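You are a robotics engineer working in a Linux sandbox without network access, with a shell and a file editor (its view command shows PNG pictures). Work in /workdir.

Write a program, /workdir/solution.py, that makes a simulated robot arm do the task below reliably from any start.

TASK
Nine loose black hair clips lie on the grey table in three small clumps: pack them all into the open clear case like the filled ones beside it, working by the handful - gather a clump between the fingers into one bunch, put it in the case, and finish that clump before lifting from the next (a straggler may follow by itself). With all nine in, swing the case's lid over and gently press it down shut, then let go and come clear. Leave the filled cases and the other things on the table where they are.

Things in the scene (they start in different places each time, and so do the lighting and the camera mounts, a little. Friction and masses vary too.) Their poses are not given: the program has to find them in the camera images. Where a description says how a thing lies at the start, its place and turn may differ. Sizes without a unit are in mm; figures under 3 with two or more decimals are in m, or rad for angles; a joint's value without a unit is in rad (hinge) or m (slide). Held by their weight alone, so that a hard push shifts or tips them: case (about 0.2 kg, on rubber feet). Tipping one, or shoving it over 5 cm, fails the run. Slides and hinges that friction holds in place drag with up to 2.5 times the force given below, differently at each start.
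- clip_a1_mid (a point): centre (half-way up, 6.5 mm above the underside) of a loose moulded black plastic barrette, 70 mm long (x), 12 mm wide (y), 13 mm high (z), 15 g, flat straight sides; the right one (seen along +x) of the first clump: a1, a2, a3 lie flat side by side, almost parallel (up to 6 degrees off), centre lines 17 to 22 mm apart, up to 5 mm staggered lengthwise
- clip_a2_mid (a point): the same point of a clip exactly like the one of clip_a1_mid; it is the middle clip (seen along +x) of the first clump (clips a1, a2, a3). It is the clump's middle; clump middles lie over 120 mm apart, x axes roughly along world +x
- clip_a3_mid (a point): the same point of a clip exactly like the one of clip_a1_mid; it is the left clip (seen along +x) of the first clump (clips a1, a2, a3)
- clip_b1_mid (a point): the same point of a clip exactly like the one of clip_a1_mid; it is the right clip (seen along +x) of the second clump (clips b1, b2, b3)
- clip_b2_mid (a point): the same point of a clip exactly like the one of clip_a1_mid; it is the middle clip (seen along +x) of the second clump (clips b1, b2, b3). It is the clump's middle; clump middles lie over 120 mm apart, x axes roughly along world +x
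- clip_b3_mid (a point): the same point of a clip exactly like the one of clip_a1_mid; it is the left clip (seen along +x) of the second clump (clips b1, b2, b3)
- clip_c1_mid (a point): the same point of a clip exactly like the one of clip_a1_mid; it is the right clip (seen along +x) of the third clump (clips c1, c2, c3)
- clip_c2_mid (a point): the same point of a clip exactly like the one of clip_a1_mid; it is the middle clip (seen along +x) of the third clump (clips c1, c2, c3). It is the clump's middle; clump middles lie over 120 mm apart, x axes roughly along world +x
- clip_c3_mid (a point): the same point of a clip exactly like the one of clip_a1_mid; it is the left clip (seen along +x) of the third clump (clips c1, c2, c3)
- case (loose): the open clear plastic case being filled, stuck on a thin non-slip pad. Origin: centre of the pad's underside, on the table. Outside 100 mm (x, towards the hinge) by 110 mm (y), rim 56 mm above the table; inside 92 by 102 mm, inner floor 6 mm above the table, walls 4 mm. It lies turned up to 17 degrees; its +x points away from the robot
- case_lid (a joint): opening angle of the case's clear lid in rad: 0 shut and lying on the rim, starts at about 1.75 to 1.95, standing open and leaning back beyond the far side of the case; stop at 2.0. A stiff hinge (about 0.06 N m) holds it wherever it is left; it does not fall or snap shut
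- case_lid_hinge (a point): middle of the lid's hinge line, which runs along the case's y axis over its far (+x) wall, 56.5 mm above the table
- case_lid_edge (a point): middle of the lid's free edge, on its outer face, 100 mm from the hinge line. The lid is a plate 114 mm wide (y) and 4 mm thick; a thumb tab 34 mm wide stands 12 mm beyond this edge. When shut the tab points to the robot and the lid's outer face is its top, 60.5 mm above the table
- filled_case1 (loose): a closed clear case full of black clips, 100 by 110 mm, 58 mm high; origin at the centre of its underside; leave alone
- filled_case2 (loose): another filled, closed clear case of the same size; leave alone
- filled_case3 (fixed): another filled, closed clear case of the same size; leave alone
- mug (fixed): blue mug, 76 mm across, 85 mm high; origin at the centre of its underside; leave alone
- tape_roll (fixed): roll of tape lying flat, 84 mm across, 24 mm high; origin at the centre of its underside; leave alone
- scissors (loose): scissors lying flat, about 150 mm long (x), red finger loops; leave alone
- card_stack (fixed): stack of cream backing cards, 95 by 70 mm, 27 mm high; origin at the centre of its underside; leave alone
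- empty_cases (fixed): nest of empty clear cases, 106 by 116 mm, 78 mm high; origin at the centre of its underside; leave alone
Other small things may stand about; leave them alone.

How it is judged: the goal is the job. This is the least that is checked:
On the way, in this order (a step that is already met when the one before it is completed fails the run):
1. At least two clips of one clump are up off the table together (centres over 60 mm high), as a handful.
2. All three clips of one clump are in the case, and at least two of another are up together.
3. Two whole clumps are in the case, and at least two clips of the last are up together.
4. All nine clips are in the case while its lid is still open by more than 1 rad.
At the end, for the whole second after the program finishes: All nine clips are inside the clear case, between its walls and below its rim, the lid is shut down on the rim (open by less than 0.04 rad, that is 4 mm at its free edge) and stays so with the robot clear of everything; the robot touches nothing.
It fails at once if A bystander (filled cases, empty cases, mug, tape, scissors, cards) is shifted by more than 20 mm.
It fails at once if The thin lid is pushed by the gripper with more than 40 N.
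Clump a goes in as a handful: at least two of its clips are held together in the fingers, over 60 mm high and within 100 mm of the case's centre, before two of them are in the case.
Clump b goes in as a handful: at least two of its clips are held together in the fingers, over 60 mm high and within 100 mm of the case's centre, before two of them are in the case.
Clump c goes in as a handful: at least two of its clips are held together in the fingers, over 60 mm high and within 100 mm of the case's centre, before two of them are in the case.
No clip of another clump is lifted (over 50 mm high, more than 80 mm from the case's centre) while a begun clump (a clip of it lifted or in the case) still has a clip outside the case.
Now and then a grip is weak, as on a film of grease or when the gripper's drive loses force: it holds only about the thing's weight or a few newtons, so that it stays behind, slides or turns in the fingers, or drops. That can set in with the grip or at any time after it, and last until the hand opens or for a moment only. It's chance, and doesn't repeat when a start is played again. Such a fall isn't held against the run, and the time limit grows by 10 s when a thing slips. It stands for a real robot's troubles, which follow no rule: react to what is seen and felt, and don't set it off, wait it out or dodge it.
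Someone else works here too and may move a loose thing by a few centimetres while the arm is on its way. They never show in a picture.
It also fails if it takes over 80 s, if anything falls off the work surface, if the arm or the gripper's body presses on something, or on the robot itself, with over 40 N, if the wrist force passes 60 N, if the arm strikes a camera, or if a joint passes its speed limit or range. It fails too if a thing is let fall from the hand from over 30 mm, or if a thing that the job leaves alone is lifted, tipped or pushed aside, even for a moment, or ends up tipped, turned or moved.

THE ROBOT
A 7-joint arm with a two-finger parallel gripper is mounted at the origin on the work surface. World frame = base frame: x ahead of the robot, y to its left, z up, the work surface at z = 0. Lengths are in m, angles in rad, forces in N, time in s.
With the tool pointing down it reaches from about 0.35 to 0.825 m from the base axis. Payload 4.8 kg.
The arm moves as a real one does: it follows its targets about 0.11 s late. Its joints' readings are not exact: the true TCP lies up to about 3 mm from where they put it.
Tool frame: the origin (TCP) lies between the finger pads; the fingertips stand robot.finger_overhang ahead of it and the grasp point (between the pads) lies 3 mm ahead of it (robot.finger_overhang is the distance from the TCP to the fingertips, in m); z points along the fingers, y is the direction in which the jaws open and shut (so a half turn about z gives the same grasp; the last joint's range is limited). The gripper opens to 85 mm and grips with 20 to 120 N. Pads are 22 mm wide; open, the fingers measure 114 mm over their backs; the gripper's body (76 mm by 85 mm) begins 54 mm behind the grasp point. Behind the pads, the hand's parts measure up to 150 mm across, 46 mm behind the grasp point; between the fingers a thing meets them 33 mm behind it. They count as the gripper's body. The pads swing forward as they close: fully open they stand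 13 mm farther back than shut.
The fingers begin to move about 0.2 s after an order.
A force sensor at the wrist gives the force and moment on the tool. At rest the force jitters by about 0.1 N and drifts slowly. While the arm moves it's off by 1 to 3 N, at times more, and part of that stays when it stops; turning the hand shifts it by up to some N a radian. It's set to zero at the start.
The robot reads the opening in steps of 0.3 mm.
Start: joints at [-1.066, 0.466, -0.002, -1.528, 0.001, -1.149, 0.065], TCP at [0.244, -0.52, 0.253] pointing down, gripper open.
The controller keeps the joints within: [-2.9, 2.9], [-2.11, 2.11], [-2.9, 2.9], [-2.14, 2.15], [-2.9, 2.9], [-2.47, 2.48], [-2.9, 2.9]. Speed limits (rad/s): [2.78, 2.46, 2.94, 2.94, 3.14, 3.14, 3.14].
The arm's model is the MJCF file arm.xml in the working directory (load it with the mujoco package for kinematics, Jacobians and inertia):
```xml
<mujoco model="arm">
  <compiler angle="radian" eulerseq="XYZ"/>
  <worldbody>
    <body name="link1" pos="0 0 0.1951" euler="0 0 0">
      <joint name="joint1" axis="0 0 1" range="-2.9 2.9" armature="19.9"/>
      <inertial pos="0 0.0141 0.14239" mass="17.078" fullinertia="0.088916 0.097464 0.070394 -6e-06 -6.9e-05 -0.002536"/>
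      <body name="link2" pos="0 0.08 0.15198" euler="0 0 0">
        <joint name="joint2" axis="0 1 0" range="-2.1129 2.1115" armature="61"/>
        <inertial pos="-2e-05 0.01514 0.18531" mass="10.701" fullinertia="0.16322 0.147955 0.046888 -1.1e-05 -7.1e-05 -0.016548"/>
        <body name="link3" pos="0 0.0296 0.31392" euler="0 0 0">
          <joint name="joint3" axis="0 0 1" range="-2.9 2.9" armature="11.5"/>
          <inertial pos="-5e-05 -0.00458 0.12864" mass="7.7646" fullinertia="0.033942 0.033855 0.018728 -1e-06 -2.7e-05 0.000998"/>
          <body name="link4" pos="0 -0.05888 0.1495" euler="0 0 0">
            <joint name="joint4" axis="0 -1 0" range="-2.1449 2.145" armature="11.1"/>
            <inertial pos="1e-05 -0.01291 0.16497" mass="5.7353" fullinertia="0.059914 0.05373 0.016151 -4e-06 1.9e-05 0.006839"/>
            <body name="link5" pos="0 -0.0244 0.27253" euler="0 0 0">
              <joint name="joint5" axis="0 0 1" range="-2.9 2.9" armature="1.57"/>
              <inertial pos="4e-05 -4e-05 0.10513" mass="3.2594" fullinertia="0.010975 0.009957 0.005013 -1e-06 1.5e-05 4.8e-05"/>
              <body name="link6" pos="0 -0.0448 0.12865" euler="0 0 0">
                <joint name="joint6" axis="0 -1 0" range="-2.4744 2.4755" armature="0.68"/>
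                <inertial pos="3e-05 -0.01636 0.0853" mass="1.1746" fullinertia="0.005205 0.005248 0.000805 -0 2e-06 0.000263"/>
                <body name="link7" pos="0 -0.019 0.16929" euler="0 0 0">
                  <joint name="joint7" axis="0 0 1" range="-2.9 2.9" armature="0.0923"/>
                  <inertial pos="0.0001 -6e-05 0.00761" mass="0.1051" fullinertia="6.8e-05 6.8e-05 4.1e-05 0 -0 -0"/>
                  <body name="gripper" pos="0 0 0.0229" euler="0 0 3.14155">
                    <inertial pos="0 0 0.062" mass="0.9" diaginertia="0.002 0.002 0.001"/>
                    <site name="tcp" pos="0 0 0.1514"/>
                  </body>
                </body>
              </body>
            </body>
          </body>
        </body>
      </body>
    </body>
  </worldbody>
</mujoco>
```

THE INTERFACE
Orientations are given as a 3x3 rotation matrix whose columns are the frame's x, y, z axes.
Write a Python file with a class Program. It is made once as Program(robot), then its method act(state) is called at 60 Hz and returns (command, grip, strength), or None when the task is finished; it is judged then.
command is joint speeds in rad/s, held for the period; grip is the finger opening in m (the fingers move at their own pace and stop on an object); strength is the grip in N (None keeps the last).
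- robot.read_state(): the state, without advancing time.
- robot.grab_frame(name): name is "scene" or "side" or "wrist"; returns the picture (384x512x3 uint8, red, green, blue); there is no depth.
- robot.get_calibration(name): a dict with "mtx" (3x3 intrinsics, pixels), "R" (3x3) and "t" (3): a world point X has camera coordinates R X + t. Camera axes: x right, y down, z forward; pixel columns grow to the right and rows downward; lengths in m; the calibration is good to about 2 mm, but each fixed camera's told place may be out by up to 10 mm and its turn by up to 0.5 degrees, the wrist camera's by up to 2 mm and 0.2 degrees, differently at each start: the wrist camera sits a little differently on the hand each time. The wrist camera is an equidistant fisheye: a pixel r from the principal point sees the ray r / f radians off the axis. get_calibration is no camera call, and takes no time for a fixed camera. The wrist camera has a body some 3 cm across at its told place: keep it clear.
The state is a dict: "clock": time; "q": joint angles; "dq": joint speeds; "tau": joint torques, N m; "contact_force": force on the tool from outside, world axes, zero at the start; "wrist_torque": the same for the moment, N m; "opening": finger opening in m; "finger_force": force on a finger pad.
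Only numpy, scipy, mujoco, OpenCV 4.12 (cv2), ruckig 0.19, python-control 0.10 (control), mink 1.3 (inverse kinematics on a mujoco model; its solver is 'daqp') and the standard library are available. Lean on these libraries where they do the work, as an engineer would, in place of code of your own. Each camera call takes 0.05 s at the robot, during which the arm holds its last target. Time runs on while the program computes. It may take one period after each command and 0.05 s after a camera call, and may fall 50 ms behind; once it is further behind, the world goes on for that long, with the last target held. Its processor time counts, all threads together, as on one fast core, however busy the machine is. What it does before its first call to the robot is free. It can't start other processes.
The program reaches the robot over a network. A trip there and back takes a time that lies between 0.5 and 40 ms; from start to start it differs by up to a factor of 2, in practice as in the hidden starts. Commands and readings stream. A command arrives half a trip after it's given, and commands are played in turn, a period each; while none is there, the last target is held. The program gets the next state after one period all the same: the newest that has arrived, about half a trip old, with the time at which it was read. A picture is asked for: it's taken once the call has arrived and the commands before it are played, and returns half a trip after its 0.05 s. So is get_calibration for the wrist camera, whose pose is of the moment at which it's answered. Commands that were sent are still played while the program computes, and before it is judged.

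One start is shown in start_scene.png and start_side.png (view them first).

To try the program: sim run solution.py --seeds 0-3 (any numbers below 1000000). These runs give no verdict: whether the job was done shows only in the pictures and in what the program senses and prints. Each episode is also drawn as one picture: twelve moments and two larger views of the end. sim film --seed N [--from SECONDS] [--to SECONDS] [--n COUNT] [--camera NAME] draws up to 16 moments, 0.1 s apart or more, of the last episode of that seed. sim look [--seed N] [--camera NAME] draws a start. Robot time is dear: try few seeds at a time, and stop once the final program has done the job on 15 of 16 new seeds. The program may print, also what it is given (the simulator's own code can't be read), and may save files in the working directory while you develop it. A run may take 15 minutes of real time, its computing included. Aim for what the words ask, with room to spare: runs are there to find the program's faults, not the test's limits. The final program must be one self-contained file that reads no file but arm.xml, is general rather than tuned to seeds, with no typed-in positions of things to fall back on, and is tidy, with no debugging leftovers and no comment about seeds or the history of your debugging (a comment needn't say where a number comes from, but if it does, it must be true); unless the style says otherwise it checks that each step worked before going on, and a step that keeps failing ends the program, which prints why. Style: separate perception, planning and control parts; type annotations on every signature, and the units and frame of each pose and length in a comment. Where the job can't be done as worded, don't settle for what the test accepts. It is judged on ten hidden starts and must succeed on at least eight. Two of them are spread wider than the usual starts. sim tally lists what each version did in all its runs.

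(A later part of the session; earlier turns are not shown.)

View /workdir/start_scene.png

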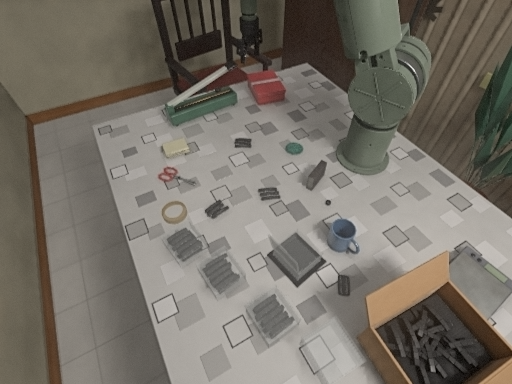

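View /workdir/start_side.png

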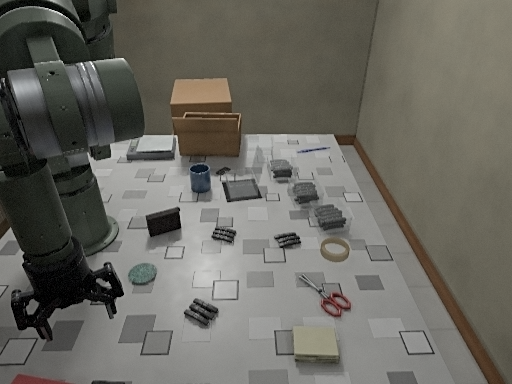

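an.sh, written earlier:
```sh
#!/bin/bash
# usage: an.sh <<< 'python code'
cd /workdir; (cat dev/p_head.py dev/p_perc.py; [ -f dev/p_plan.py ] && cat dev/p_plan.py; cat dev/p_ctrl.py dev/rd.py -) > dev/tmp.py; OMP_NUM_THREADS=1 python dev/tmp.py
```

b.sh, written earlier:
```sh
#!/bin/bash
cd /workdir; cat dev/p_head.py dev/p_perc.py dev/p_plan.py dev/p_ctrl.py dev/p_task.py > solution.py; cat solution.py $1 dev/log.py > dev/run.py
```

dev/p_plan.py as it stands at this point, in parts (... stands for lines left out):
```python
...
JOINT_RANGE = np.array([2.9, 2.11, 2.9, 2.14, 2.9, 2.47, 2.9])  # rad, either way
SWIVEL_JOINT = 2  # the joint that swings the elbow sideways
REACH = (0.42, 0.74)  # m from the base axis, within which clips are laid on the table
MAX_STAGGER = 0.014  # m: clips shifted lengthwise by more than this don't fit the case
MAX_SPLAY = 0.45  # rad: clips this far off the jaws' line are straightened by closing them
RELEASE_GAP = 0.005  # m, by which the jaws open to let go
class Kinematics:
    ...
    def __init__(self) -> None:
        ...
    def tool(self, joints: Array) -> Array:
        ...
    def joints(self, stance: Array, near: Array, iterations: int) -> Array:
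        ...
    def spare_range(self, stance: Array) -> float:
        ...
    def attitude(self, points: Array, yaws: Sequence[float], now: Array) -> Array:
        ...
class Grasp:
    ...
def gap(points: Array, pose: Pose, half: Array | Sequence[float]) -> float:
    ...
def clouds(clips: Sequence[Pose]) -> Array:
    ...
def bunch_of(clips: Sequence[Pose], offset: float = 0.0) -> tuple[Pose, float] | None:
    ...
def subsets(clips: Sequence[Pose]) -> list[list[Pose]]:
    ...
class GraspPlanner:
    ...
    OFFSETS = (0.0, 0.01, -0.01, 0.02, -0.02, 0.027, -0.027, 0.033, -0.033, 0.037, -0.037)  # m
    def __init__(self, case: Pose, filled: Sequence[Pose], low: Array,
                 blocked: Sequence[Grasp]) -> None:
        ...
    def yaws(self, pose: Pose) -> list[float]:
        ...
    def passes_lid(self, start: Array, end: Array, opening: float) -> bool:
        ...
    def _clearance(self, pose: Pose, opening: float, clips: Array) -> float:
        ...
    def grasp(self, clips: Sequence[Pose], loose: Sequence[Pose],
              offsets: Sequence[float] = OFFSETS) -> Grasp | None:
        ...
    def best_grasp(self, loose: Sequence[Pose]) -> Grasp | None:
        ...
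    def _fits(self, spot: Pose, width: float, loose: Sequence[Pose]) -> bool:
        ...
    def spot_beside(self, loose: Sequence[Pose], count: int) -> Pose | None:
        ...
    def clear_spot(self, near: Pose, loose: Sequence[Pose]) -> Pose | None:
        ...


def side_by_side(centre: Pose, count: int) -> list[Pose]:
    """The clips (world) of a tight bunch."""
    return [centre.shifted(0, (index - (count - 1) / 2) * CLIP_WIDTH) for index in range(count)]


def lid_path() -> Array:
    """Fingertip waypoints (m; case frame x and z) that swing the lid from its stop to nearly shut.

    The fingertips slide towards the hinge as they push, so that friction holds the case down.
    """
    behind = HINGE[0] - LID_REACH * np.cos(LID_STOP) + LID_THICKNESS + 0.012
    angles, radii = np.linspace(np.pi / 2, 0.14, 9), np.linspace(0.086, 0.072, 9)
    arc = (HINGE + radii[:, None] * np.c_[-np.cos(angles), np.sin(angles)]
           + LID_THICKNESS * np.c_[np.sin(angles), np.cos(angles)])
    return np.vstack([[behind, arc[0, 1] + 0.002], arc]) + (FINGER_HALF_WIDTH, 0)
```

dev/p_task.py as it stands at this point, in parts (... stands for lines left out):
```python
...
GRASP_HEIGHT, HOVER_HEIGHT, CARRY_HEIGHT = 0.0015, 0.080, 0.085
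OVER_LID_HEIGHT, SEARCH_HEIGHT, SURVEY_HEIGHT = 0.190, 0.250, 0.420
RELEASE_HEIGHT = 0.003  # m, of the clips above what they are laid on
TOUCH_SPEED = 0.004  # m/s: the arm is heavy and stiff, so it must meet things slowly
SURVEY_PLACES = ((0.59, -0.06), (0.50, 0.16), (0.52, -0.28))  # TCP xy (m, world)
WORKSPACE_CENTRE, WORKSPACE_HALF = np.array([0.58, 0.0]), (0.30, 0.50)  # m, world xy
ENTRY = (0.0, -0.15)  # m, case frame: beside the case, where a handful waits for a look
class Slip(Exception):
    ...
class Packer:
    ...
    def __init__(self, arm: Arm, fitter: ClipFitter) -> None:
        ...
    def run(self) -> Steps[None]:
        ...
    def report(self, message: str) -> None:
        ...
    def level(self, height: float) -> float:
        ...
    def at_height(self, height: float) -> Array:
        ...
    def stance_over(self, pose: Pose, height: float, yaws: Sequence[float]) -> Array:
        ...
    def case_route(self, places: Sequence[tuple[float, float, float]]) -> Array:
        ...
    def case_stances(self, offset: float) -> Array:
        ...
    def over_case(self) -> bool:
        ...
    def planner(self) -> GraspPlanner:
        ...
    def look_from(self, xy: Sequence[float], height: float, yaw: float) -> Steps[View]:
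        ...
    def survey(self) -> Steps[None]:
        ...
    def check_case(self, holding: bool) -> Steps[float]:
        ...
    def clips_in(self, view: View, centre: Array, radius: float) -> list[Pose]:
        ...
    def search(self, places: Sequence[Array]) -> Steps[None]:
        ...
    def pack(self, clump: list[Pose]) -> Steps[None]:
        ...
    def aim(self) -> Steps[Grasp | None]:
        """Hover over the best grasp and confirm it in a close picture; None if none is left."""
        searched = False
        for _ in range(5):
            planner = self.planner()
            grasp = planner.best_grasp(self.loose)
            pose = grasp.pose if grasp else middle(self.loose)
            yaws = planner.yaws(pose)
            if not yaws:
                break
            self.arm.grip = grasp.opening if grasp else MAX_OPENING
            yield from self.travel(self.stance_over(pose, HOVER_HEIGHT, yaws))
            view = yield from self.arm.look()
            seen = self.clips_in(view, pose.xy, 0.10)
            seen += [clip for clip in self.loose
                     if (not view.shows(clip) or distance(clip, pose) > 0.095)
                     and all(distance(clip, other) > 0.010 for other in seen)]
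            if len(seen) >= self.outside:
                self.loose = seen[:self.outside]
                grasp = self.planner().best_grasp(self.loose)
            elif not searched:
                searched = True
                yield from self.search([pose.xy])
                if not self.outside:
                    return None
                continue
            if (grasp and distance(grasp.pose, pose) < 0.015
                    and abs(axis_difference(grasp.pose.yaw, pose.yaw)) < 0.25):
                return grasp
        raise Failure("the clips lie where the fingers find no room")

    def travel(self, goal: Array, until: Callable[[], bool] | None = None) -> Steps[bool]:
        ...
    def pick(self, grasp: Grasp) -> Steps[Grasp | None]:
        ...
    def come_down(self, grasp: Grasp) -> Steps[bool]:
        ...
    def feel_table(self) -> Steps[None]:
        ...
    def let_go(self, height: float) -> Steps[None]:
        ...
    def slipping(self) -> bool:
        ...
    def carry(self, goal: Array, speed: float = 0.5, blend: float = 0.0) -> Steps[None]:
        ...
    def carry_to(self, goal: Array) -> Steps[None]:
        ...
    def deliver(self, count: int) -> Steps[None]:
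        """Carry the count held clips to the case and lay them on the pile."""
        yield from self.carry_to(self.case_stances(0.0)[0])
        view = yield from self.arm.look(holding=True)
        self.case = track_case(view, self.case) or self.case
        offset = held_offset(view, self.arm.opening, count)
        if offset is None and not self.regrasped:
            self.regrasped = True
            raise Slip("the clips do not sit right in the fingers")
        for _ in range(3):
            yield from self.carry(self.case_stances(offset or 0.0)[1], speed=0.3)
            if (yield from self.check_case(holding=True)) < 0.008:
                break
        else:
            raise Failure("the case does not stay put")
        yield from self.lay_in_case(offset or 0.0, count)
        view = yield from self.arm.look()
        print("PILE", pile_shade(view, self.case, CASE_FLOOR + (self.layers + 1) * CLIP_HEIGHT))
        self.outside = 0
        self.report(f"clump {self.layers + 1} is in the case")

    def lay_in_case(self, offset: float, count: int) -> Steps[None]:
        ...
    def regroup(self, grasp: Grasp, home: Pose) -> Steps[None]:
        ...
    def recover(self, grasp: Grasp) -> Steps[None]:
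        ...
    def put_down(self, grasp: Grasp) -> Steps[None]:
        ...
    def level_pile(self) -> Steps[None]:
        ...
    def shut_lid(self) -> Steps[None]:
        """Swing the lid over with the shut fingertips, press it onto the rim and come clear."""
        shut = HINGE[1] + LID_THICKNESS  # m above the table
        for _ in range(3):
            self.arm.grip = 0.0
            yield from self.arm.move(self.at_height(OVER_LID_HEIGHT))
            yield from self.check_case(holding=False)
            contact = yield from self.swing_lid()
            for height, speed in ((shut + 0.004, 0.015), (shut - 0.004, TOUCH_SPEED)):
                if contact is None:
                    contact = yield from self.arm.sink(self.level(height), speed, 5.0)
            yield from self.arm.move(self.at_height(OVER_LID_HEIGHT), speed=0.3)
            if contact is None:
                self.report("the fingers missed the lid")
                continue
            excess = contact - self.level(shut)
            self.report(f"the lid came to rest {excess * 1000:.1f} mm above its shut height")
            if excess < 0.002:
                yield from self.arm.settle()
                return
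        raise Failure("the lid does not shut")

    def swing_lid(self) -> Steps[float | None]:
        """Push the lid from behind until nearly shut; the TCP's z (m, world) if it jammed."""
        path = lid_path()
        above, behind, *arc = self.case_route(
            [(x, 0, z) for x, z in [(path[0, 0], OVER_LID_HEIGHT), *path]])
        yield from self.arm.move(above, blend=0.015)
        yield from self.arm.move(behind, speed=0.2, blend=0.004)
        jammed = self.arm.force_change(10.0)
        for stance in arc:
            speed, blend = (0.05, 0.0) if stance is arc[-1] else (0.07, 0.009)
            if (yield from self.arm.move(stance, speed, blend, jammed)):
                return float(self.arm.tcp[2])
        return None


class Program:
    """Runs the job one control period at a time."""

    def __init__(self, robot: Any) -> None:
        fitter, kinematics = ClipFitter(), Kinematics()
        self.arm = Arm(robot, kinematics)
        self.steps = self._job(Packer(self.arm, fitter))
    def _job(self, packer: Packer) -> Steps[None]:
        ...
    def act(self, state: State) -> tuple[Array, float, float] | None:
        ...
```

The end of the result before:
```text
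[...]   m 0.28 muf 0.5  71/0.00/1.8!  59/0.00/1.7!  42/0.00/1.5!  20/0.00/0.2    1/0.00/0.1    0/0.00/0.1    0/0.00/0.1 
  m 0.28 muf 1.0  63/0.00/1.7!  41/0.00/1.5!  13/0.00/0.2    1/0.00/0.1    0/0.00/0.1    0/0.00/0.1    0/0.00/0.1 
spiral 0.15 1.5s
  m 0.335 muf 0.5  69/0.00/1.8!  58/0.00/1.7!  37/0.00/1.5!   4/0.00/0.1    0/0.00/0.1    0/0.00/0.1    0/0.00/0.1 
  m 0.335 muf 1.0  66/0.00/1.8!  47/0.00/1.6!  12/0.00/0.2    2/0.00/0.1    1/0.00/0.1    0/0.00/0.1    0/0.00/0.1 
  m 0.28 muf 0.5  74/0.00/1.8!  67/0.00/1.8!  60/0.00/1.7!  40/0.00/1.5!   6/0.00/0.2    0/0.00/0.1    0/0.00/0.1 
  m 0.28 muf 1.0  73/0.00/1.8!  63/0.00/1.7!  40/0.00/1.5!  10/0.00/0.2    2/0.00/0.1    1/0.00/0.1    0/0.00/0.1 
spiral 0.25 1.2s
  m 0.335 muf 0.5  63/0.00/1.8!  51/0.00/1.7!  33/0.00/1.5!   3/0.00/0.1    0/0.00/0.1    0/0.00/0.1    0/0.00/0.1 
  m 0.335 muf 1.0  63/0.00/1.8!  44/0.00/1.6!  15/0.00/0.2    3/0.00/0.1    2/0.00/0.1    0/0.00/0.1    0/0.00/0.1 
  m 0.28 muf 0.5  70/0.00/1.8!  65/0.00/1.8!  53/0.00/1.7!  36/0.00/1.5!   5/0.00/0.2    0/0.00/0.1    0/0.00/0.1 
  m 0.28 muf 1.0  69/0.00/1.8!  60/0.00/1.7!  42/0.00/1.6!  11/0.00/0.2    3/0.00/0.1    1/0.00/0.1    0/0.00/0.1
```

```bash
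cd /workdir && cat > dev/exp1.py <<'E'


def _run(self):
    yield from self.survey()
    self.table=0.0016
    self.arm.grip=0.0
    yield from self.arm.move(self.case_route([(0,0,OVER_LID_HEIGHT)])[0])
    yield from self.check_case(False)
    c0=self.case
    R=self.case_route([(.112,0,.19),(.112,0,.16),(.082,0,.138),(.070,0,.148),(.085,0,.19)])
    yield from self.arm.move(R[0]); yield from self.arm.move(R[1],speed=.15); yield from self.arm.wait(.6)
    for r in R[2:4]:
        self.report('push'); yield from self.arm.move(r,speed=.02); yield from self.arm.wait(.4)
        c=track_case((yield from self.arm.look()),self.case); print(c and c0.to_local(c.xy))
    yield from self.arm.move(R[4],speed=.15)
    self.arm.grip=.085
    pts=np.array([[*c0.to_world((x,0)),self.level(z)] for x,z in [(.055,.19),(.055,.128),(.052,.134)]])
    att=self.arm.kinematics.attitude(pts,[c0.yaw+np.pi/2,c0.yaw-np.pi/2],self.arm.stance)
    yield from self.arm.move(np.r_[pts[0],att]); yield from self.arm.move(np.r_[pts[1],att],speed=.1); yield from self.arm.settle()
    self.report('fork'); yield from self.arm.set_jaws(.007,.05)
    c=track_case((yield from self.arm.look()),self.case); print(c and c0.to_local(c.xy), self.arm.opening)
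Packer.run=_run
E
dev/b.sh dev/exp1.py; sim run dev/run.py --seeds 28; dev/an.sh <<'E'
S,T=load()
trace(T,4.5,20,6)
E
sim film --seed 28 --from 5 --n 12 --camera wrist
```

```text
seed 28: ran (16.72 s, 1.43 s of it while the program computed)
  peaks (forces smoothed over 0.04 s; joint_speed as a share of its limit): {'wrist_N': 7.18, 'joint_speed': 0.77}
  printed:
    data/log_0.4115.pkl
      1.6 s: case at [0.453 0.188], clumps at [0.519 0.015], [ 0.666 -0.101], [ 0.465 -0.117]
      6.9 s: push
    [-0.02262708  0.00103455]
      9.0 s: push
    [-0.03427859  0.00089215]
     13.4 s: fork
    None 0.0151
seed 28 drawn, picture: /workdir/pics/film_37_28.png
1 run
4.558 cmd [453.5 187.6 213.9] err [ 6.4 -5.3  9.3] F [-1.9  0.4 -2.2] o 0.0 g 0.0 ff 0.0 dq 0.608
4.658 cmd [453.3 187.9 213.6] err [ 4.2 -1.4  5. ] F [-1.   0.4 -0. ] o 0.0 g 0.0 ff 0.0 dq 0.202
4.758 cmd [453.3 187.9 213.6] err [ 3.8 -0.6  3.3] F [-0.2  0.2  0.4] o 0.0 g 0.0 ff 0.0 dq 0.036
4.975 cmd [453.3 187.9 213.6] err [ 1.7 -0.8  1.5] F [-0.7  0.5  0.2] o 0.0 g 0.0 ff 0.0 dq 0.015
5.075 cmd [456.1 187.3 213.6] err [-1.5  0.3  1.2] F [-0.6  0.   0.1] o 0.0 g 0.0 ff 0.0 dq 0.007
5.175 cmd [467.8 184.4 213.6] err [-13.7   3.   -0.6] F [-0.5  0.6  0.6] o 0.0 g 0.0 ff 0.0 dq 0.084
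5.275 cmd [490.2 178.9 213.6] err [-31.1   7.1  -4.4] F [-0.2  0.5  0.1] o 0.0 g 0.0 ff 0.0 dq 0.301
5.375 cmd [517.1 172.4 213.6] err [-38.5   9.6  -3.8] F [-1.8 -0.6  0.9] o 0.0 g 0.0 ff 0.0 dq 0.604
5.475 cmd [541.6 166.4 213.6] err [-34.7   9.7  -1.6] F [ 2.3 -1.   0.7] o 0.0 g 0.0 ff 0.0 dq 0.711
5.575 cmd [557.  162.7 213.6] err [-22.7   7.1  -0.3] F [ 0.5 -1.  -0.1] o 0.0 g 0.0 ff 0.0 dq 0.630
5.675 cmd [561.9 161.5 213.6] err [-7.9  3.7 -0.4] F [1.  0.3 1. ] o 0.0 g 0.0 ff 0.0 dq 0.369
5.775 cmd [562.2 161.4 213.6] err [-1.   1.6 -2.5] F [ 0.6  0.6 -0.4] o 0.0 g 0.0 ff 0.0 dq 0.095
5.875 cmd [562.2 161.4 210.8] err [-1.4  1.  -1.1] F [-0.7  0.1  0.6] o 0.0 g 0.0 ff 0.0 dq 0.010
5.975 cmd [562.2 161.4 201.4] err [-1.4  0.9  8.3] F [-0.5  0.2  0.2] o 0.0 g 0.0 ff 0.0 dq 0.002
6.075 cmd [562.2 161.4 190.3] err [ 2.8  2.4 18.3] F [-0.1  1.  -0.2] o 0.0 g 0.0 ff 0.0 dq 0.265
6.175 cmd [562.2 161.4 184.3] err [ 4.1  2.8 16.5] F [ 1.2 -0.3  0.9] o 0.0 g 0.0 ff 0.0 dq 0.214
6.275 cmd [562.2 161.4 183.6] err [1.  1.  6.5] F [-0.1  1.1  0.4] o 0.0 g 0.0 ff 0.0 dq 0.105
6.375 cmd [562.2 161.4 183.6] err [-0.6 -0.1  0. ] F [-0.2  0.2 -0.3] o 0.0 g 0.0 ff 0.0 dq 0.067
6.475 cmd [562.2 161.4 183.6] err [-0.8 -0.3 -2. ] F [-0.7  0.1  0.1] o 0.0 g 0.0 ff 0.0 dq 0.003
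6.575 cmd [562.2 161.4 183.6] err [-0.7 -0.3 -2. ] F [-0.5  0.2  0.5] o 0.0 g 0.0 ff 0.0 dq 0.003
6.675 cmd [562.2 161.4 183.6] err [-0.6 -0.3 -2. ] F [-0.4  0.2  0.5] o 0.0 g 0.0 ff 0.0 dq 0.002
6.775 cmd [562.2 161.4 183.6] err [-0.6 -0.3 -1.9] F [-0.4  0.   0.5] o 0.0 g 0.0 ff 0.0 dq 0.003
6.875 cmd [562.2 161.4 183.6] err [-0.4 -0.2 -1.4] F [-0.4  0.2  0.1] o 0.0 g 0.0 ff 0.0 dq 0.014
6.975 cmd [560.9 161.7 182.6] err [ 1.1 -0.4  0.5] F [-0.6  0.2  0.3] o 0.0 g 0.0 ff 0.0 dq 0.020
7.075 cmd [558.9 162.1 181.1] err [ 4.3 -0.4  3.2] F [ 0.2 -0.4  0.3] o 0.0 g 0.0 ff 0.0 dq 0.050
7.175 cmd [556.9 162.6 179.6] err [ 5.7 -1.1  4. ] F [-0.1  0.7  0.8] o 0.0 g 0.0 ff 0.0 dq 0.084
7.275 cmd [554.9 163.  178.1] err [ 4.5 -2.7  3.1] F [-0.1  0.4  1.1] o 0.0 g 0.0 ff 0.0 dq 0.096
7.375 cmd [552.9 163.5 176.6] err [ 3.7 -2.9  2.5] F [-0.7  0.4  0.6] o 0.0 g 0.0 ff 0.0 dq 0.073
7.475 cmd [550.9 163.9 175.1] err [ 3.6 -1.9  2.5] F [ 1.  -0.5  0.2] o 0.0 g 0.0 ff 0.5 dq 0.063
7.575 cmd [548.9 164.4 173.6] err [ 3.4 -1.   2.6] F [ 0.1 -0.7  1.6] o 0.0 g 0.0 ff 0.5 dq 0.070
7.675 cmd [546.9 164.8 172.1] err [ 3.2 -0.5  2.6] F [ 0.1 -0.4  1.6] o 0.0 g 0.0 ff 0.5 dq 0.073
7.775 cmd [544.9 165.3 170.6] err [ 3.  -0.4  2.5] F [ 0.5 -0.2  1.1] o 0.0 g 0.0 ff 0.5 dq 0.069
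7.875 cmd [542.9 165.7 169.1] err [ 2.9 -0.3  2.5] F [-0.  -0.2  1.4] o 0.0 g 0.0 ff 0.5 dq 0.068
7.975 cmd [540.9 166.2 167.6] err [ 2.9 -0.3  2.4] F [ 0.2 -0.3  1.6] o 0.0 g 0.0 ff 0.5 dq 0.067
8.075 cmd [538.9 166.7 166.1] err [ 2.9 -0.3  2.4] F [-0.   0.1  1.3] o 0.0 g 0.0 ff 0.5 dq 0.068
8.175 cmd [536.9 167.1 164.6] err [ 2.9 -0.3  2.4] F [0.1 0.1 0.9] o 0.0 g 0.0 ff 0.5 dq 0.067
8.275 cmd [534.9 167.6 163.1] err [ 2.9 -0.3  2.4] F [0.5 0.  1.7] o 0.0 g 0.0 ff 0.5 dq 0.066
8.375 cmd [533.1 168.  161.7] err [ 2.7 -0.3  2.3] F [0.3 0.4 0.9] o 0.0 g 0.0 ff 0.5 dq 0.066
8.475 cmd [532.9 168.  161.6] err [0.9 0.  0.9] F [ 0.7 -0.7  0.5] o 0.0 g 0.0 ff 0.5 dq 0.053
8.575 cmd [532.9 168.  161.6] err [-0.1  0.1  0.3] F [ 0.6 -0.2  0.7] o 0.0 g 0.0 ff 0.5 dq 0.004
8.675 cmd [532.9 168.  161.6] err [-0.1  0.1  0.3] F [ 0.3 -0.2  0.6] o 0.0 g 0.0 ff 0.3 dq 0.001
8.775 cmd [532.9 168.  161.6] err [-0.1  0.1  0.3] F [ 0.3 -0.2  0.7] o 0.0 g 0.0 ff 0.3 dq 0.001
8.875 cmd [532.9 168.  161.6] err [-0.1  0.1  0.3] F [ 0.3 -0.2  0.6] o 0.0 g 0.0 ff 0.3 dq 0.001
8.975 cmd [532.9 168.  161.6] err [-0.1  0.1  0.3] F [ 0.2 -0.2  0.6] o 0.0 g 0.0 ff 0.3 dq 0.002
9.183 cmd [532.8 168.  161.7] err [0.1 0.1 0.2] F [ 0.3 -0.2  0.6] o 0.0 g 0.0 ff 0.3 dq 0.001
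9.283 cmd [531.  168.4 163.2] err [ 1.9 -0.1 -1. ] F [ 0.3 -0.1 -0.6] o 0.0 g 0.0 ff 0.2 dq 0.026
9.383 cmd [529.  168.9 165. ] err [ 4.3  0.  -0.9] F [ 0. -0. -0.] o 0.0 g 0.0 ff 0.0 dq 0.038
9.483 cmd [527.  169.4 166.7] err [ 5.3  0.5 -0.8] F [ 0.1 -0.2 -0.4] o 0.0 g 0.0 ff 0.3 dq 0.056
9.583 cmd [525.  169.8 168.4] err [ 4.9  0.6 -1. ] F [ 0.4 -0.4 -0.9] o 0.0 g 0.0 ff 0.3 dq 0.063
9.683 cmd [523.  170.3 170.1] err [ 4.6  0.7 -0.8] F [ 0.8  0.8 -0.8] o 0.0 g 0.0 ff 0.3 dq 0.058
9.783 cmd [521.3 170.6 171.5] err [ 3.6  0.6 -0.5] F [-0.2  0.2 -0.6] o 0.0 g 0.0 ff 0.3 dq 0.051
9.883 cmd [521.2 170.7 171.6] err [1.4 0.8 0.3] F [-0.4  0.5 -0.3] o 0.0 g 0.0 ff 0.2 dq 0.027
9.983 cmd [521.2 170.7 171.6] err [0.5 0.6 0.5] F [-0.1  0.2 -0.4] o 0.0 g 0.0 ff 0.3 dq 0.009
10.083 cmd [521.2 170.7 171.6] err [0.4 0.3 0.7] F [ 0.1  0.1 -0.4] o 0.0 g 0.0 ff 0.3 dq 0.004
10.183 cmd [521.2 170.7 171.6] err [0.4 0.2 0.7] F [ 0.   0.1 -0.5] o 0.0 g 0.0 ff 0.3 dq 0.002
10.283 cmd [521.2 170.7 171.6] err [0.3 0.2 0.7] F [-0.   0.2 -0. ] o 0.0 g 0.0 ff 0.2 dq 0.001
10.383 cmd [521.2 170.7 171.6] err [0.3 0.2 0.7] F [-0.   0.2 -0.2] o 0.0 g 0.0 ff 0.3 dq 0.001
10.583 cmd [521.4 170.6 171.9] err [0.1 0.2 0.3] F [ 0.1  0.3 -0.1] o 0.0 g 0.0 ff 0.3 dq 0.002
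10.683 cmd [523.1 170.2 177. ] err [-2.   0.5 -4.7] F [ 0.8 -0.3 -0.6] o 0.0 g 0.0 ff 0.3 dq 0.037
10.783 cmd [527.5 169.3 189.4] err [ -9.3   0.3 -15.7] F [-0.6 -1.4 -1.7] o 0.0 g 0.0 ff 0.3 dq 0.209
10.883 cmd [532.3 168.1 203.4] err [-13.3   1.  -20.9] F [-1.7  0.9 -0.9] o 0.0 g 0.0 ff 0.0 dq 0.339
10.983 cmd [535.3 167.5 212. ] err [ -9.    2.  -14.7] F [ 0.5 -0.4  0.4] o 0.0 g 0.0 ff 0.0 dq 0.320
11.083 cmd [535.9 167.3 213.6] err [-3.   2.  -4.1] F [-0.5  0.   2.3] o 0.0 g 0.0 ff 0.0 dq 0.168
11.183 cmd [535.8 167.4 213.6] err [-0.   1.4  0.9] F [-0.1  0.5  0.9] o 0.0 g 85.0 ff 0.0 dq 0.025
11.283 cmd [535.1 167.5 213.6] err [0.6 0.6 1.3] F [-0.5  0.3 -0.2] o 0.0 g 85.0 ff 0.0 dq 0.072
11.383 cmd [533.3 167.9 213.6] err [2.4 0.1 1.3] F [0.1 0.4 0.4] o 8.5 g 85.0 ff 0.0 dq 0.564
11.483 cmd [530.4 168.6 213.6] err [ 5.4 -0.5  1.6] F [0.3 0.7 1.7] o 23.3 g 85.0 ff 0.0 dq 1.153
11.583 cmd [526.5 169.5 213.6] err [ 8.5 -1.7  2.6] F [-1.5  0.6  1.8] o 38.4 g 85.0 ff 0.0 dq 1.756
11.683 cmd [522.1 170.5 213.6] err [ 8.7 -3.7  2.6] F [-1.   0.4  1.3] o 53.2 g 85.0 ff 0.0 dq 2.232
11.783 cmd [517.6 171.5 213.6] err [ 8.6 -4.1  2.4] F [ 0.2 -1.1  2.2] o 67.6 g 85.0 ff 0.0 dq 2.399
11.883 cmd [513.4 172.4 213.6] err [ 8.2 -3.9  2.5] F [-1.   0.4  2.6] o 81.2 g 85.0 ff 0.0 dq 2.401
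11.983 cmd [510.1 173.2 213.6] err [ 7.2 -3.6  2.6] F [-2.1 -0.3  1.1] o 84.9 g 85.0 ff 0.0 dq 2.133
12.083 cmd [507.9 173.7 213.6] err [ 5.7 -3.2  2.6] F [-0.6  0.7  0.8] o 84.9 g 85.0 ff 0.0 dq 1.601
12.183 cmd [506.8 173.9 213.6] err [ 4.2 -2.9  2.6] F [0.1 1.  1.1] o 84.9 g 85.0 ff 0.0 dq 1.005
12.283 cmd [506.6 174.  213.6] err [ 3.1 -2.6  2.7] F [-0.6  1.3  0.6] o 84.9 g 85.0 ff 0.0 dq 0.426
12.383 cmd [506.6 174.  213.3] err [ 3.  -2.3  3. ] F [-0.1  0.3  0.6] o 84.9 g 85.0 ff 0.0 dq 0.095
12.483 cmd [506.6 174.  208.4] err [ 2.5 -1.6  7. ] F [ 0.1 -0.3  0.7] o 84.9 g 85.0 ff 0.0 dq 0.052
12.583 cmd [506.6 174.  198.9] err [ 2.5 -0.5 14. ] F [0.1 0.  0.3] o 84.9 g 85.0 ff 0.0 dq 0.173
12.683 cmd [506.6 174.  188.9] err [ 2.4  0.2 17. ] F [ 0.1  1.3 -0.1] o 84.9 g 85.0 ff 0.0 dq 0.225
12.783 cmd [506.6 174.  178.9] err [ 1.2  0.2 15.6] F [-0.2  2.2  0.7] o 84.9 g 85.0 ff 0.0 dq 0.229
12.883 cmd [506.6 174.  168.9] err [ 0.3 -0.1 12.8] F [-1.9  1.7 -0.9] o 84.9 g 85.0 ff 0.0 dq 0.229
12.983 cmd [506.6 174.  159. ] err [-0.2 -0.3 10.7] F [-0.   1.5  1.3] o 84.9 g 85.0 ff 0.0 dq 0.226
13.083 cmd [506.6 174.  152.5] err [-0.2 -0.3  7.2] F [0.7 0.2 0.6] o 84.9 g 85.0 ff 0.0 dq 0.205
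13.183 cmd [506.6 174.  151.6] err [-0.3 -0.3  2.1] F [-0.4  1.3 -0.1] o 84.9 g 85.0 ff 0.0 dq 0.092
13.283 cmd [506.6 174.  151.6] err [-0.2 -0.3  0.3] F [0.  0.3 0.4] o 84.9 g 85.0 ff 0.0 dq 0.016
13.383 cmd [506.6 174.  151.6] err [-0.1 -0.2  0.2] F [-0.1  0.6  0.3] o 84.9 g 84.0 ff 0.0 dq 0.003
13.483 cmd [506.6 174.  151.6] err [-0.  -0.2  0.2] F [-0.1  0.5  0.4] o 84.9 g 79.0 ff 0.0 dq 0.001
13.583 cmd [506.6 174.  151.6] err [-0.  -0.2  0.2] F [-0.2  0.4  0.4] o 84.9 g 74.0 ff 0.0 dq 0.001
13.683 cmd [506.6 174.  151.6] err [ 0.1 -0.5  0.3] F [-0.5  0.5  0.4] o 80.3 g 69.0 ff 0.0 dq 0.017
13.783 cmd [506.6 174.  151.6] err [ 0.2 -0.5  0.3] F [-0.2  0.6  0.4] o 75.2 g 64.0 ff 0.0 dq 0.001
13.883 cmd [506.6 174.  151.6] err [ 0.2 -0.5  0.3] F [-0.3  0.4  0.3] o 70.4 g 59.0 ff 0.0 dq 0.001
13.983 cmd [506.6 174.  151.6] err [ 0.2 -0.5  0.3] F [-0.2  0.6  0.3] o 65.2 g 54.0 ff 0.0 dq 0.001
14.083 cmd [506.6 174.  151.6] err [ 0.2 -0.5  0.3] F [-0.3  0.6  0.2] o 60.1 g 49.0 ff 0.0 dq 0.002
14.183 cmd [506.6 174.  151.6] err [ 0.2 -0.5  0.3] F [-0.2  0.6  0.3] o 55.3 g 44.0 ff 0.0 dq 0.002
14.283 cmd [506.6 174.  151.6] err [ 0.1 -0.4  0.3] F [-0.2  0.9  0.4] o 50.1 g 39.0 ff 0.0 dq 0.007
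14.383 cmd [506.6 174.  151.6] err [ 0.1 -0.1  0.2] F [-0.1  0.7  0.5] o 45.3 g 34.0 ff 0.0 dq 0.004
14.483 cmd [506.6 174.  151.6] err [ 0.1 -0.   0.2] F [-0.3  0.5  0.5] o 40.2 g 29.0 ff 0.0 dq 0.001
14.583 cmd [506.6 174.  151.6] err [ 0.1 -0.   0.2] F [-0.3  0.6  0.5] o 35.3 g 24.0 ff 0.0 dq 0.001
14.683 cmd [506.6 174.  151.6] err [ 0.1 -0.   0.2] F [-0.9  0.7  0.7] o 30.2 g 19.0 ff 0.2 dq 0.001
14.783 cmd [506.6 174.  151.6] err [ 0.1 -0.   0.2] F [-0.9  0.5  0.6] o 25.4 g 14.0 ff 0.2 dq 0.002
14.883 cmd [506.6 174.  151.6] err [ 0.1 -0.   0.2] F [-0.9  0.8  0.4] o 20.2 g 9.0 ff 0.2 dq 0.002
14.983 cmd [506.6 174.  151.6] err [ 0.1 -0.   0.3] F [-3.   1.4  6.6] o 15.4 g 7.0 ff 17.0 dq 0.001
15.083 cmd [506.6 174.  151.6] err [ 0.1 -0.   0.3] F [-3.   1.3  7.2] o 15.1 g 7.0 ff 18.6 dq 0.001
15.183 cmd [506.6 174.  151.6] err [ 0.1 -0.   0.2] F [-3.2  1.4  7.2] o 15.1 g 7.0 ff 18.6 dq 0.001
picture: /workdir/pics/part_3_28.png
```

View /workdir/pics/part_3_28.png

```bash
cd /workdir && dev/an.sh <<'E'
S,T=load()
cv2.imwrite('pics/v0.png',cv2.resize(S[-1]['im'][...,::-1],None,fx=2.4,fy=2.4,interpolation=cv2.INTER_CUBIC))
E
```

View /workdir/pics/v0.png

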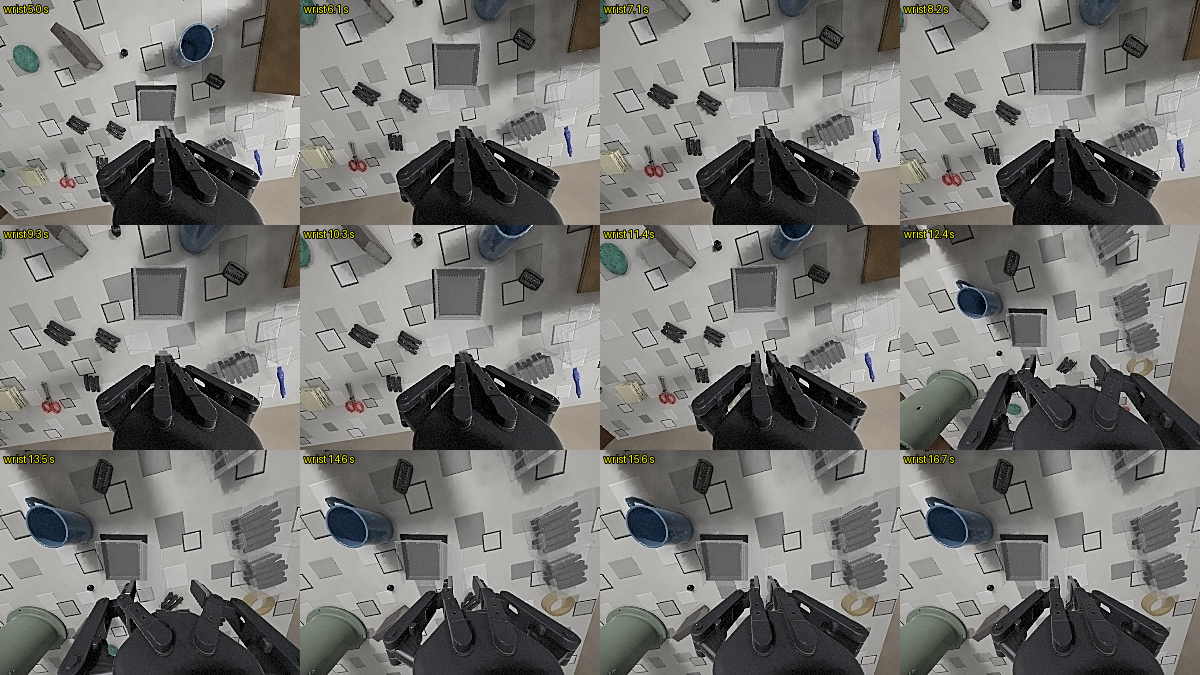

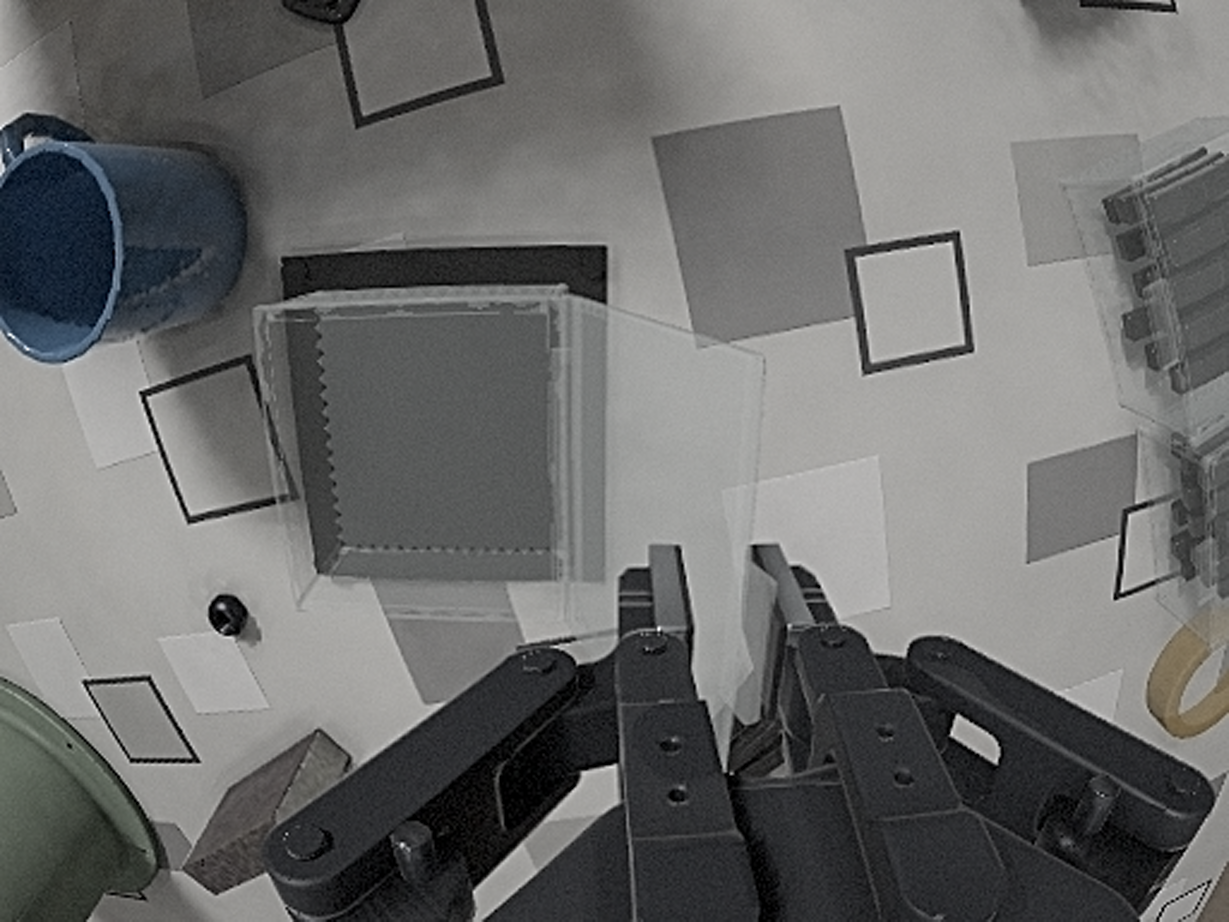

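```bash
cd /workdir && python - <<'E'
exec(open('dev/ed.py').read())
p='dev/p_plan.py'; s=open(p).read()
i=s.index('def lid_path()')
tail=s[i:]; print(repr(tail[-60:]))
s=s[:i]+'''def on_lid(angle: float, radius: float) -> tuple[float, float, float]:
    """Place (m, case frame) of the shut fingertips when their edge touches the lid's outer face.

    angle: the lid's opening (rad); radius: from the hinge to the point touched (m).
    """
    x, z = HINGE + turn(-angle) @ (-radius, LID_THICKNESS)
    return float(x + FINGER_HALF_WIDTH), 0.0, float(z)


def righting_stroke() -> list[tuple[float, float, float]]:
    """Start and end (m, case frame) of the fingertips' push that stands the leaning lid upright.

    The push slopes down, so that friction on the lid presses the case onto the table.
    """
    x, y, z = on_lid(LID_STOP, LID_REACH)
    return [(x + 0.008, y, z - 0.002), on_lid(np.pi / 2, 0.082)]


def closing_stroke() -> list[tuple[float, float, float]]:
    """Fingertip waypoints (m, case frame) that swing the upright lid until it is nearly shut.

    They spiral in towards the hinge, so that friction on the lid holds the case down.
    """
    spiral = np.linspace((np.pi / 2 + 0.11, 0.100), (0.14, 0.069), 10)  # rad, m
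    return [on_lid(angle, radius) for angle, radius in spiral]


'''
open(p,'w').write(s)
p='dev/p_task.py'; s=open(p).read()
s=sub(s,'''            contact = yield from self.swing_lid()
''','''            yield from self.right_lid()
            contact = yield from self.swing_lid()
''')
i=s.index('    def swing_lid('); j=s.index('class Program:')
s=s[:i]+'''    def right_lid(self) -> Steps[None]:
        """Push the lid upright from behind; push again if the case has given way instead."""
        home = self.case
        for _ in range(3):
            behind, upright, clear = self.case_route([*righting_stroke(), closing_stroke()[0]])
            yield from self.arm.move(np.r_[behind[:2], self.arm.stance[2], behind[3:]], blend=0.015)
            yield from self.arm.move(behind, speed=0.15)
            yield from self.arm.wait(0.5)  # the arm's sway would drag the lid upwards
            yield from self.arm.move(upright, speed=0.05, until=self.arm.force_change(10.0))
            yield from self.arm.halt()
            yield from self.arm.wait(0.1)
            yield from self.arm.move(clear, speed=0.06)
            slide = yield from self.check_case(holding=False)
            if slide < 0.005:
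                return
            self.report(f"the case slid {slide * 1000:.0f} mm as its lid was pushed")
            if distance(self.case, home) > 0.035:
                break
        raise Failure("the case slides away instead of its lid turning")

    def swing_lid(self) -> Steps[float | None]:
        """Push the upright lid over until nearly shut; the TCP's z (m, world) if it jammed."""
        start, *arc = self.case_route(closing_stroke())
        yield from self.arm.move(start, speed=0.1)
        jammed = self.arm.force_change(10.0)
        for stance in arc:
            speed, blend = (0.05, 0.0) if stance is arc[-1] else (0.06, 0.009)
            if (yield from self.arm.move(stance, speed, blend, jammed)):
                return float(self.arm.tcp[2])
        return None


'''+s[j:]
s=sub(s,'''        view = yield from self.arm.look()
        print("PILE", pile_shade(view, self.case, CASE_FLOOR + (self.layers + 1) * CLIP_HEIGHT))
''','''        view = yield from self.arm.look()
        print("PILE", pile_shade(view, self.case, CASE_FLOOR + (self.layers + 1) * CLIP_HEIGHT))
''')
open(p,'w').write(s)
E
dev/b.sh; sim run dev/run.py --seeds 28; dev/an.sh <<'E'
print(np.array(righting_stroke()),np.array(closing_stroke()))
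S,T=load()
trace(T,43,52,6)
for l in S[-4:]:
    c=find_case(mkview(l),np.array([.45,.19]),(.15,.15)); print(l['st']['clock'],c)
for k in recent(16):
    S,T=load(k)
    for l in S[1:6]:
        v=mkview(l); c=find_case(v,np.array([.52,.15]),(.2,.25))
        if c and l['st']['finger_force']>5 and np.linalg.norm(v.tool[:2,3]-c.xy)<.03: print(k,'empty case shade %.2f'%pile_shade(v,c,.019)); break
E
```

```text
'ehind, arc[0, 1] + 0.002], arc]) + (FINGER_HALF_WIDTH, 0)\n\n\n'
seed 28: ran (47.26 s, 1.95 s of it while the program computed)
  peaks (forces smoothed over 0.04 s; joint_speed as a share of its limit): {'wrist_N': 31.25, 'joint_speed': 0.78}
  printed:
    data/log_0.4115.pkl
      1.6 s: case at [0.453 0.188], clumps at [0.519 0.015], [ 0.666 -0.101], [ 0.465 -0.117]
      7.3 s: the table is felt at z = 1.6 mm
    PILE 0.440302312374115
     17.1 s: clump 1 is in the case
    PILE 0.43667688965797424
     29.5 s: clump 2 is in the case
    PILE 0.40930435061454773
     41.0 s: clump 3 is in the case
     45.8 s: the case slid 40 mm as its lid was pushed
     45.8 s: giving up: the case slides away instead of its lid turning
seed 28 drawn, picture: /workdir/pics/film_38_28.png
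1 run
[[0.1192 0.     0.1547]
 [0.065  0.     0.1385]] [[ 0.076   0.      0.1555]
 [ 0.0591  0.      0.1531]
 [ 0.0434  0.      0.148 ]
 [ 0.0295  0.      0.1405]
 [ 0.0175  0.      0.131 ]
 [ 0.0078  0.      0.12  ]
 [ 0.0004  0.      0.1079]
 [-0.0044  0.      0.0952]
 [-0.0067  0.      0.0825]
 [-0.0068  0.      0.0701]]
43.042 cmd [570.2 160.8 188.3] err [ 1.3  0.8 14.2] F [-0.4  1.3 -0.1] o 0.0 g 0.0 ff 0.0 dq 0.256
43.142 cmd [570.2 160.5 179.9] err [ 2.9  2.1 13.9] F [ 0.7 -1.3  0.5] o 0.0 g 0.0 ff 0.0 dq 0.247
43.242 cmd [570.2 160.3 178.3] err [0.8 1.9 7.8] F [-0.8 -0.7 -0.7] o 0.0 g 0.0 ff 0.0 dq 0.127
43.342 cmd [570.2 160.3 178.3] err [-0.2  1.1  3.7] F [-1.1  0.1 -0.1] o 0.0 g 0.0 ff 0.0 dq 0.044
43.442 cmd [570.2 160.3 178.3] err [-0.2  0.8  1.6] F [-0.4  0.   0.2] o 0.0 g 0.0 ff 0.0 dq 0.027
43.542 cmd [570.2 160.3 178.3] err [-0.1  0.2  0.7] F [-0.4  0.2 -0.2] o 0.0 g 0.0 ff 0.0 dq 0.007
43.642 cmd [570.2 160.3 178.3] err [ 0.1 -0.1  0.7] F [-0.7 -0.1 -0.1] o 0.0 g 0.0 ff 0.0 dq 0.004
43.742 cmd [570.2 160.3 178.3] err [ 0.1 -0.2  0.7] F [-0.7  0.   0. ] o 0.0 g 0.0 ff 0.0 dq 0.003
43.842 cmd [569.5 160.5 178.1] err [ 0.9 -0.4  0.9] F [-0.7  0.1  0.1] o 0.0 g 0.0 ff 0.0 dq 0.002
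43.942 cmd [565.2 161.4 176.7] err [ 5.6 -1.3  2.2] F [-0.1  0.1  0.6] o 0.0 g 0.0 ff 0.0 dq 0.040
44.042 cmd [560.2 162.5 175.2] err [ 9.1 -3.3  1.5] F [0.3 0.3 1. ] o 0.0 g 0.0 ff 0.0 dq 0.144
44.142 cmd [555.2 163.7 173.7] err [ 7.3 -4.8 -0.9] F [-1.  -1.3 -0. ] o 0.0 g 0.0 ff 0.0 dq 0.199
44.242 cmd [550.2 164.8 172.2] err [ 5.8 -3.9 -0.4] F [-0.9 -0.7  0.9] o 0.0 g 0.0 ff 0.0 dq 0.163
44.342 cmd [545.2 165.9 170.6] err [ 6.3 -2.1  2. ] F [ 0.5 -0.2 -0.6] o 0.0 g 0.0 ff 0.5 dq 0.143
44.442 cmd [540.2 167.  169.1] err [ 6.8 -0.9  3.6] F [ 1.8  0.4 -0.3] o 0.0 g 0.0 ff 0.6 dq 0.148
44.542 cmd [535.2 168.1 167.6] err [ 6.7 -0.5  3.6] F [ 1.5 -0.3  0.5] o 0.0 g 0.0 ff 0.9 dq 0.152
44.642 cmd [530.2 169.3 166.1] err [ 6.4 -0.5  2.8] F [1.3 0.1 2. ] o 0.0 g 0.0 ff 0.9 dq 0.151
44.742 cmd [525.2 170.4 164.5] err [ 6.  -0.6  2.1] F [ 1.3 -0.4  1.2] o 0.0 g 0.0 ff 0.9 dq 0.149
44.842 cmd [520.3 171.5 163. ] err [ 5.9 -0.5  1.8] F [ 0.9 -1.   2.3] o 0.0 g 0.0 ff 0.9 dq 0.146
44.942 cmd [517.3 172.1 162.1] err [ 4.  -0.5  1.4] F [ 1.6 -0.5  2.3] o 0.0 g 0.0 ff 0.9 dq 0.140
45.042 cmd [517.2 172.2 162.1] err [-0.1  0.   0. ] F [ 1.4 -0.5  0.6] o 0.0 g 0.0 ff 0.8 dq 0.068
45.142 cmd [517.3 172.2 162.1] err [-0.8  0.2  0.2] F [-0.1 -0.4  0. ] o 0.0 g 0.0 ff 0.2 dq 0.007
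45.242 cmd [518.9 171.8 164.7] err [-2.4  0.5 -2.3] F [-0.1 -0.1  0. ] o 0.0 g 0.0 ff 0.1 dq 0.004
45.342 cmd [522.6 171.  170.5] err [-5.9  1.  -8. ] F [ 0.  -0.  -0.3] o 0.0 g 0.0 ff 0.0 dq 0.026
45.442 cmd [526.3 170.2 176.4] err [ -9.1   1.4 -10.5] F [-1.9  1.3  0.9] o 0.0 g 0.0 ff 0.0 dq 0.196
45.542 cmd [527.9 169.8 179. ] err [-4.2  1.8 -5.4] F [ 1.6 -1.9  1. ] o 0.0 g 0.0 ff 0.0 dq 0.204
45.642 cmd [527.9 169.8 179. ] err [1.4 1.4 0.5] F [-1.   0.5  1.5] o 0.0 g 0.0 ff 0.0 dq 0.067
45.742 cmd [527.9 169.8 179. ] err [1.9 0.7 1.8] F [-0.7 -0.1  0.1] o 0.0 g 0.0 ff 0.0 dq 0.013
40.975 Pose(xy=array([0.4537, 0.1864]), yaw=-0.2192720310881493)
42.0083 Pose(xy=array([0.4538, 0.1864]), yaw=-0.2201641885927839)
45.7917 Pose(xy=array([0.4154, 0.1975]), yaw=-0.21818295538485633)
45.9083 Pose(xy=array([0.4154, 0.1975]), yaw=-0.21900204699955333)
0.4659 empty case shade 1.00
0.4587 empty case shade 1.00
0.4398 empty case shade 1.00
0.4518 empty case shade 0.59
0.4298 empty case shade 1.00
0.4266 empty case shade 1.00
0.4308 empty case shade 1.00
0.4439 empty case shade 1.00
0.4504 empty case shade 1.00
0.4381 empty case shade 1.00
0.4115 empty case shade 1.00
```

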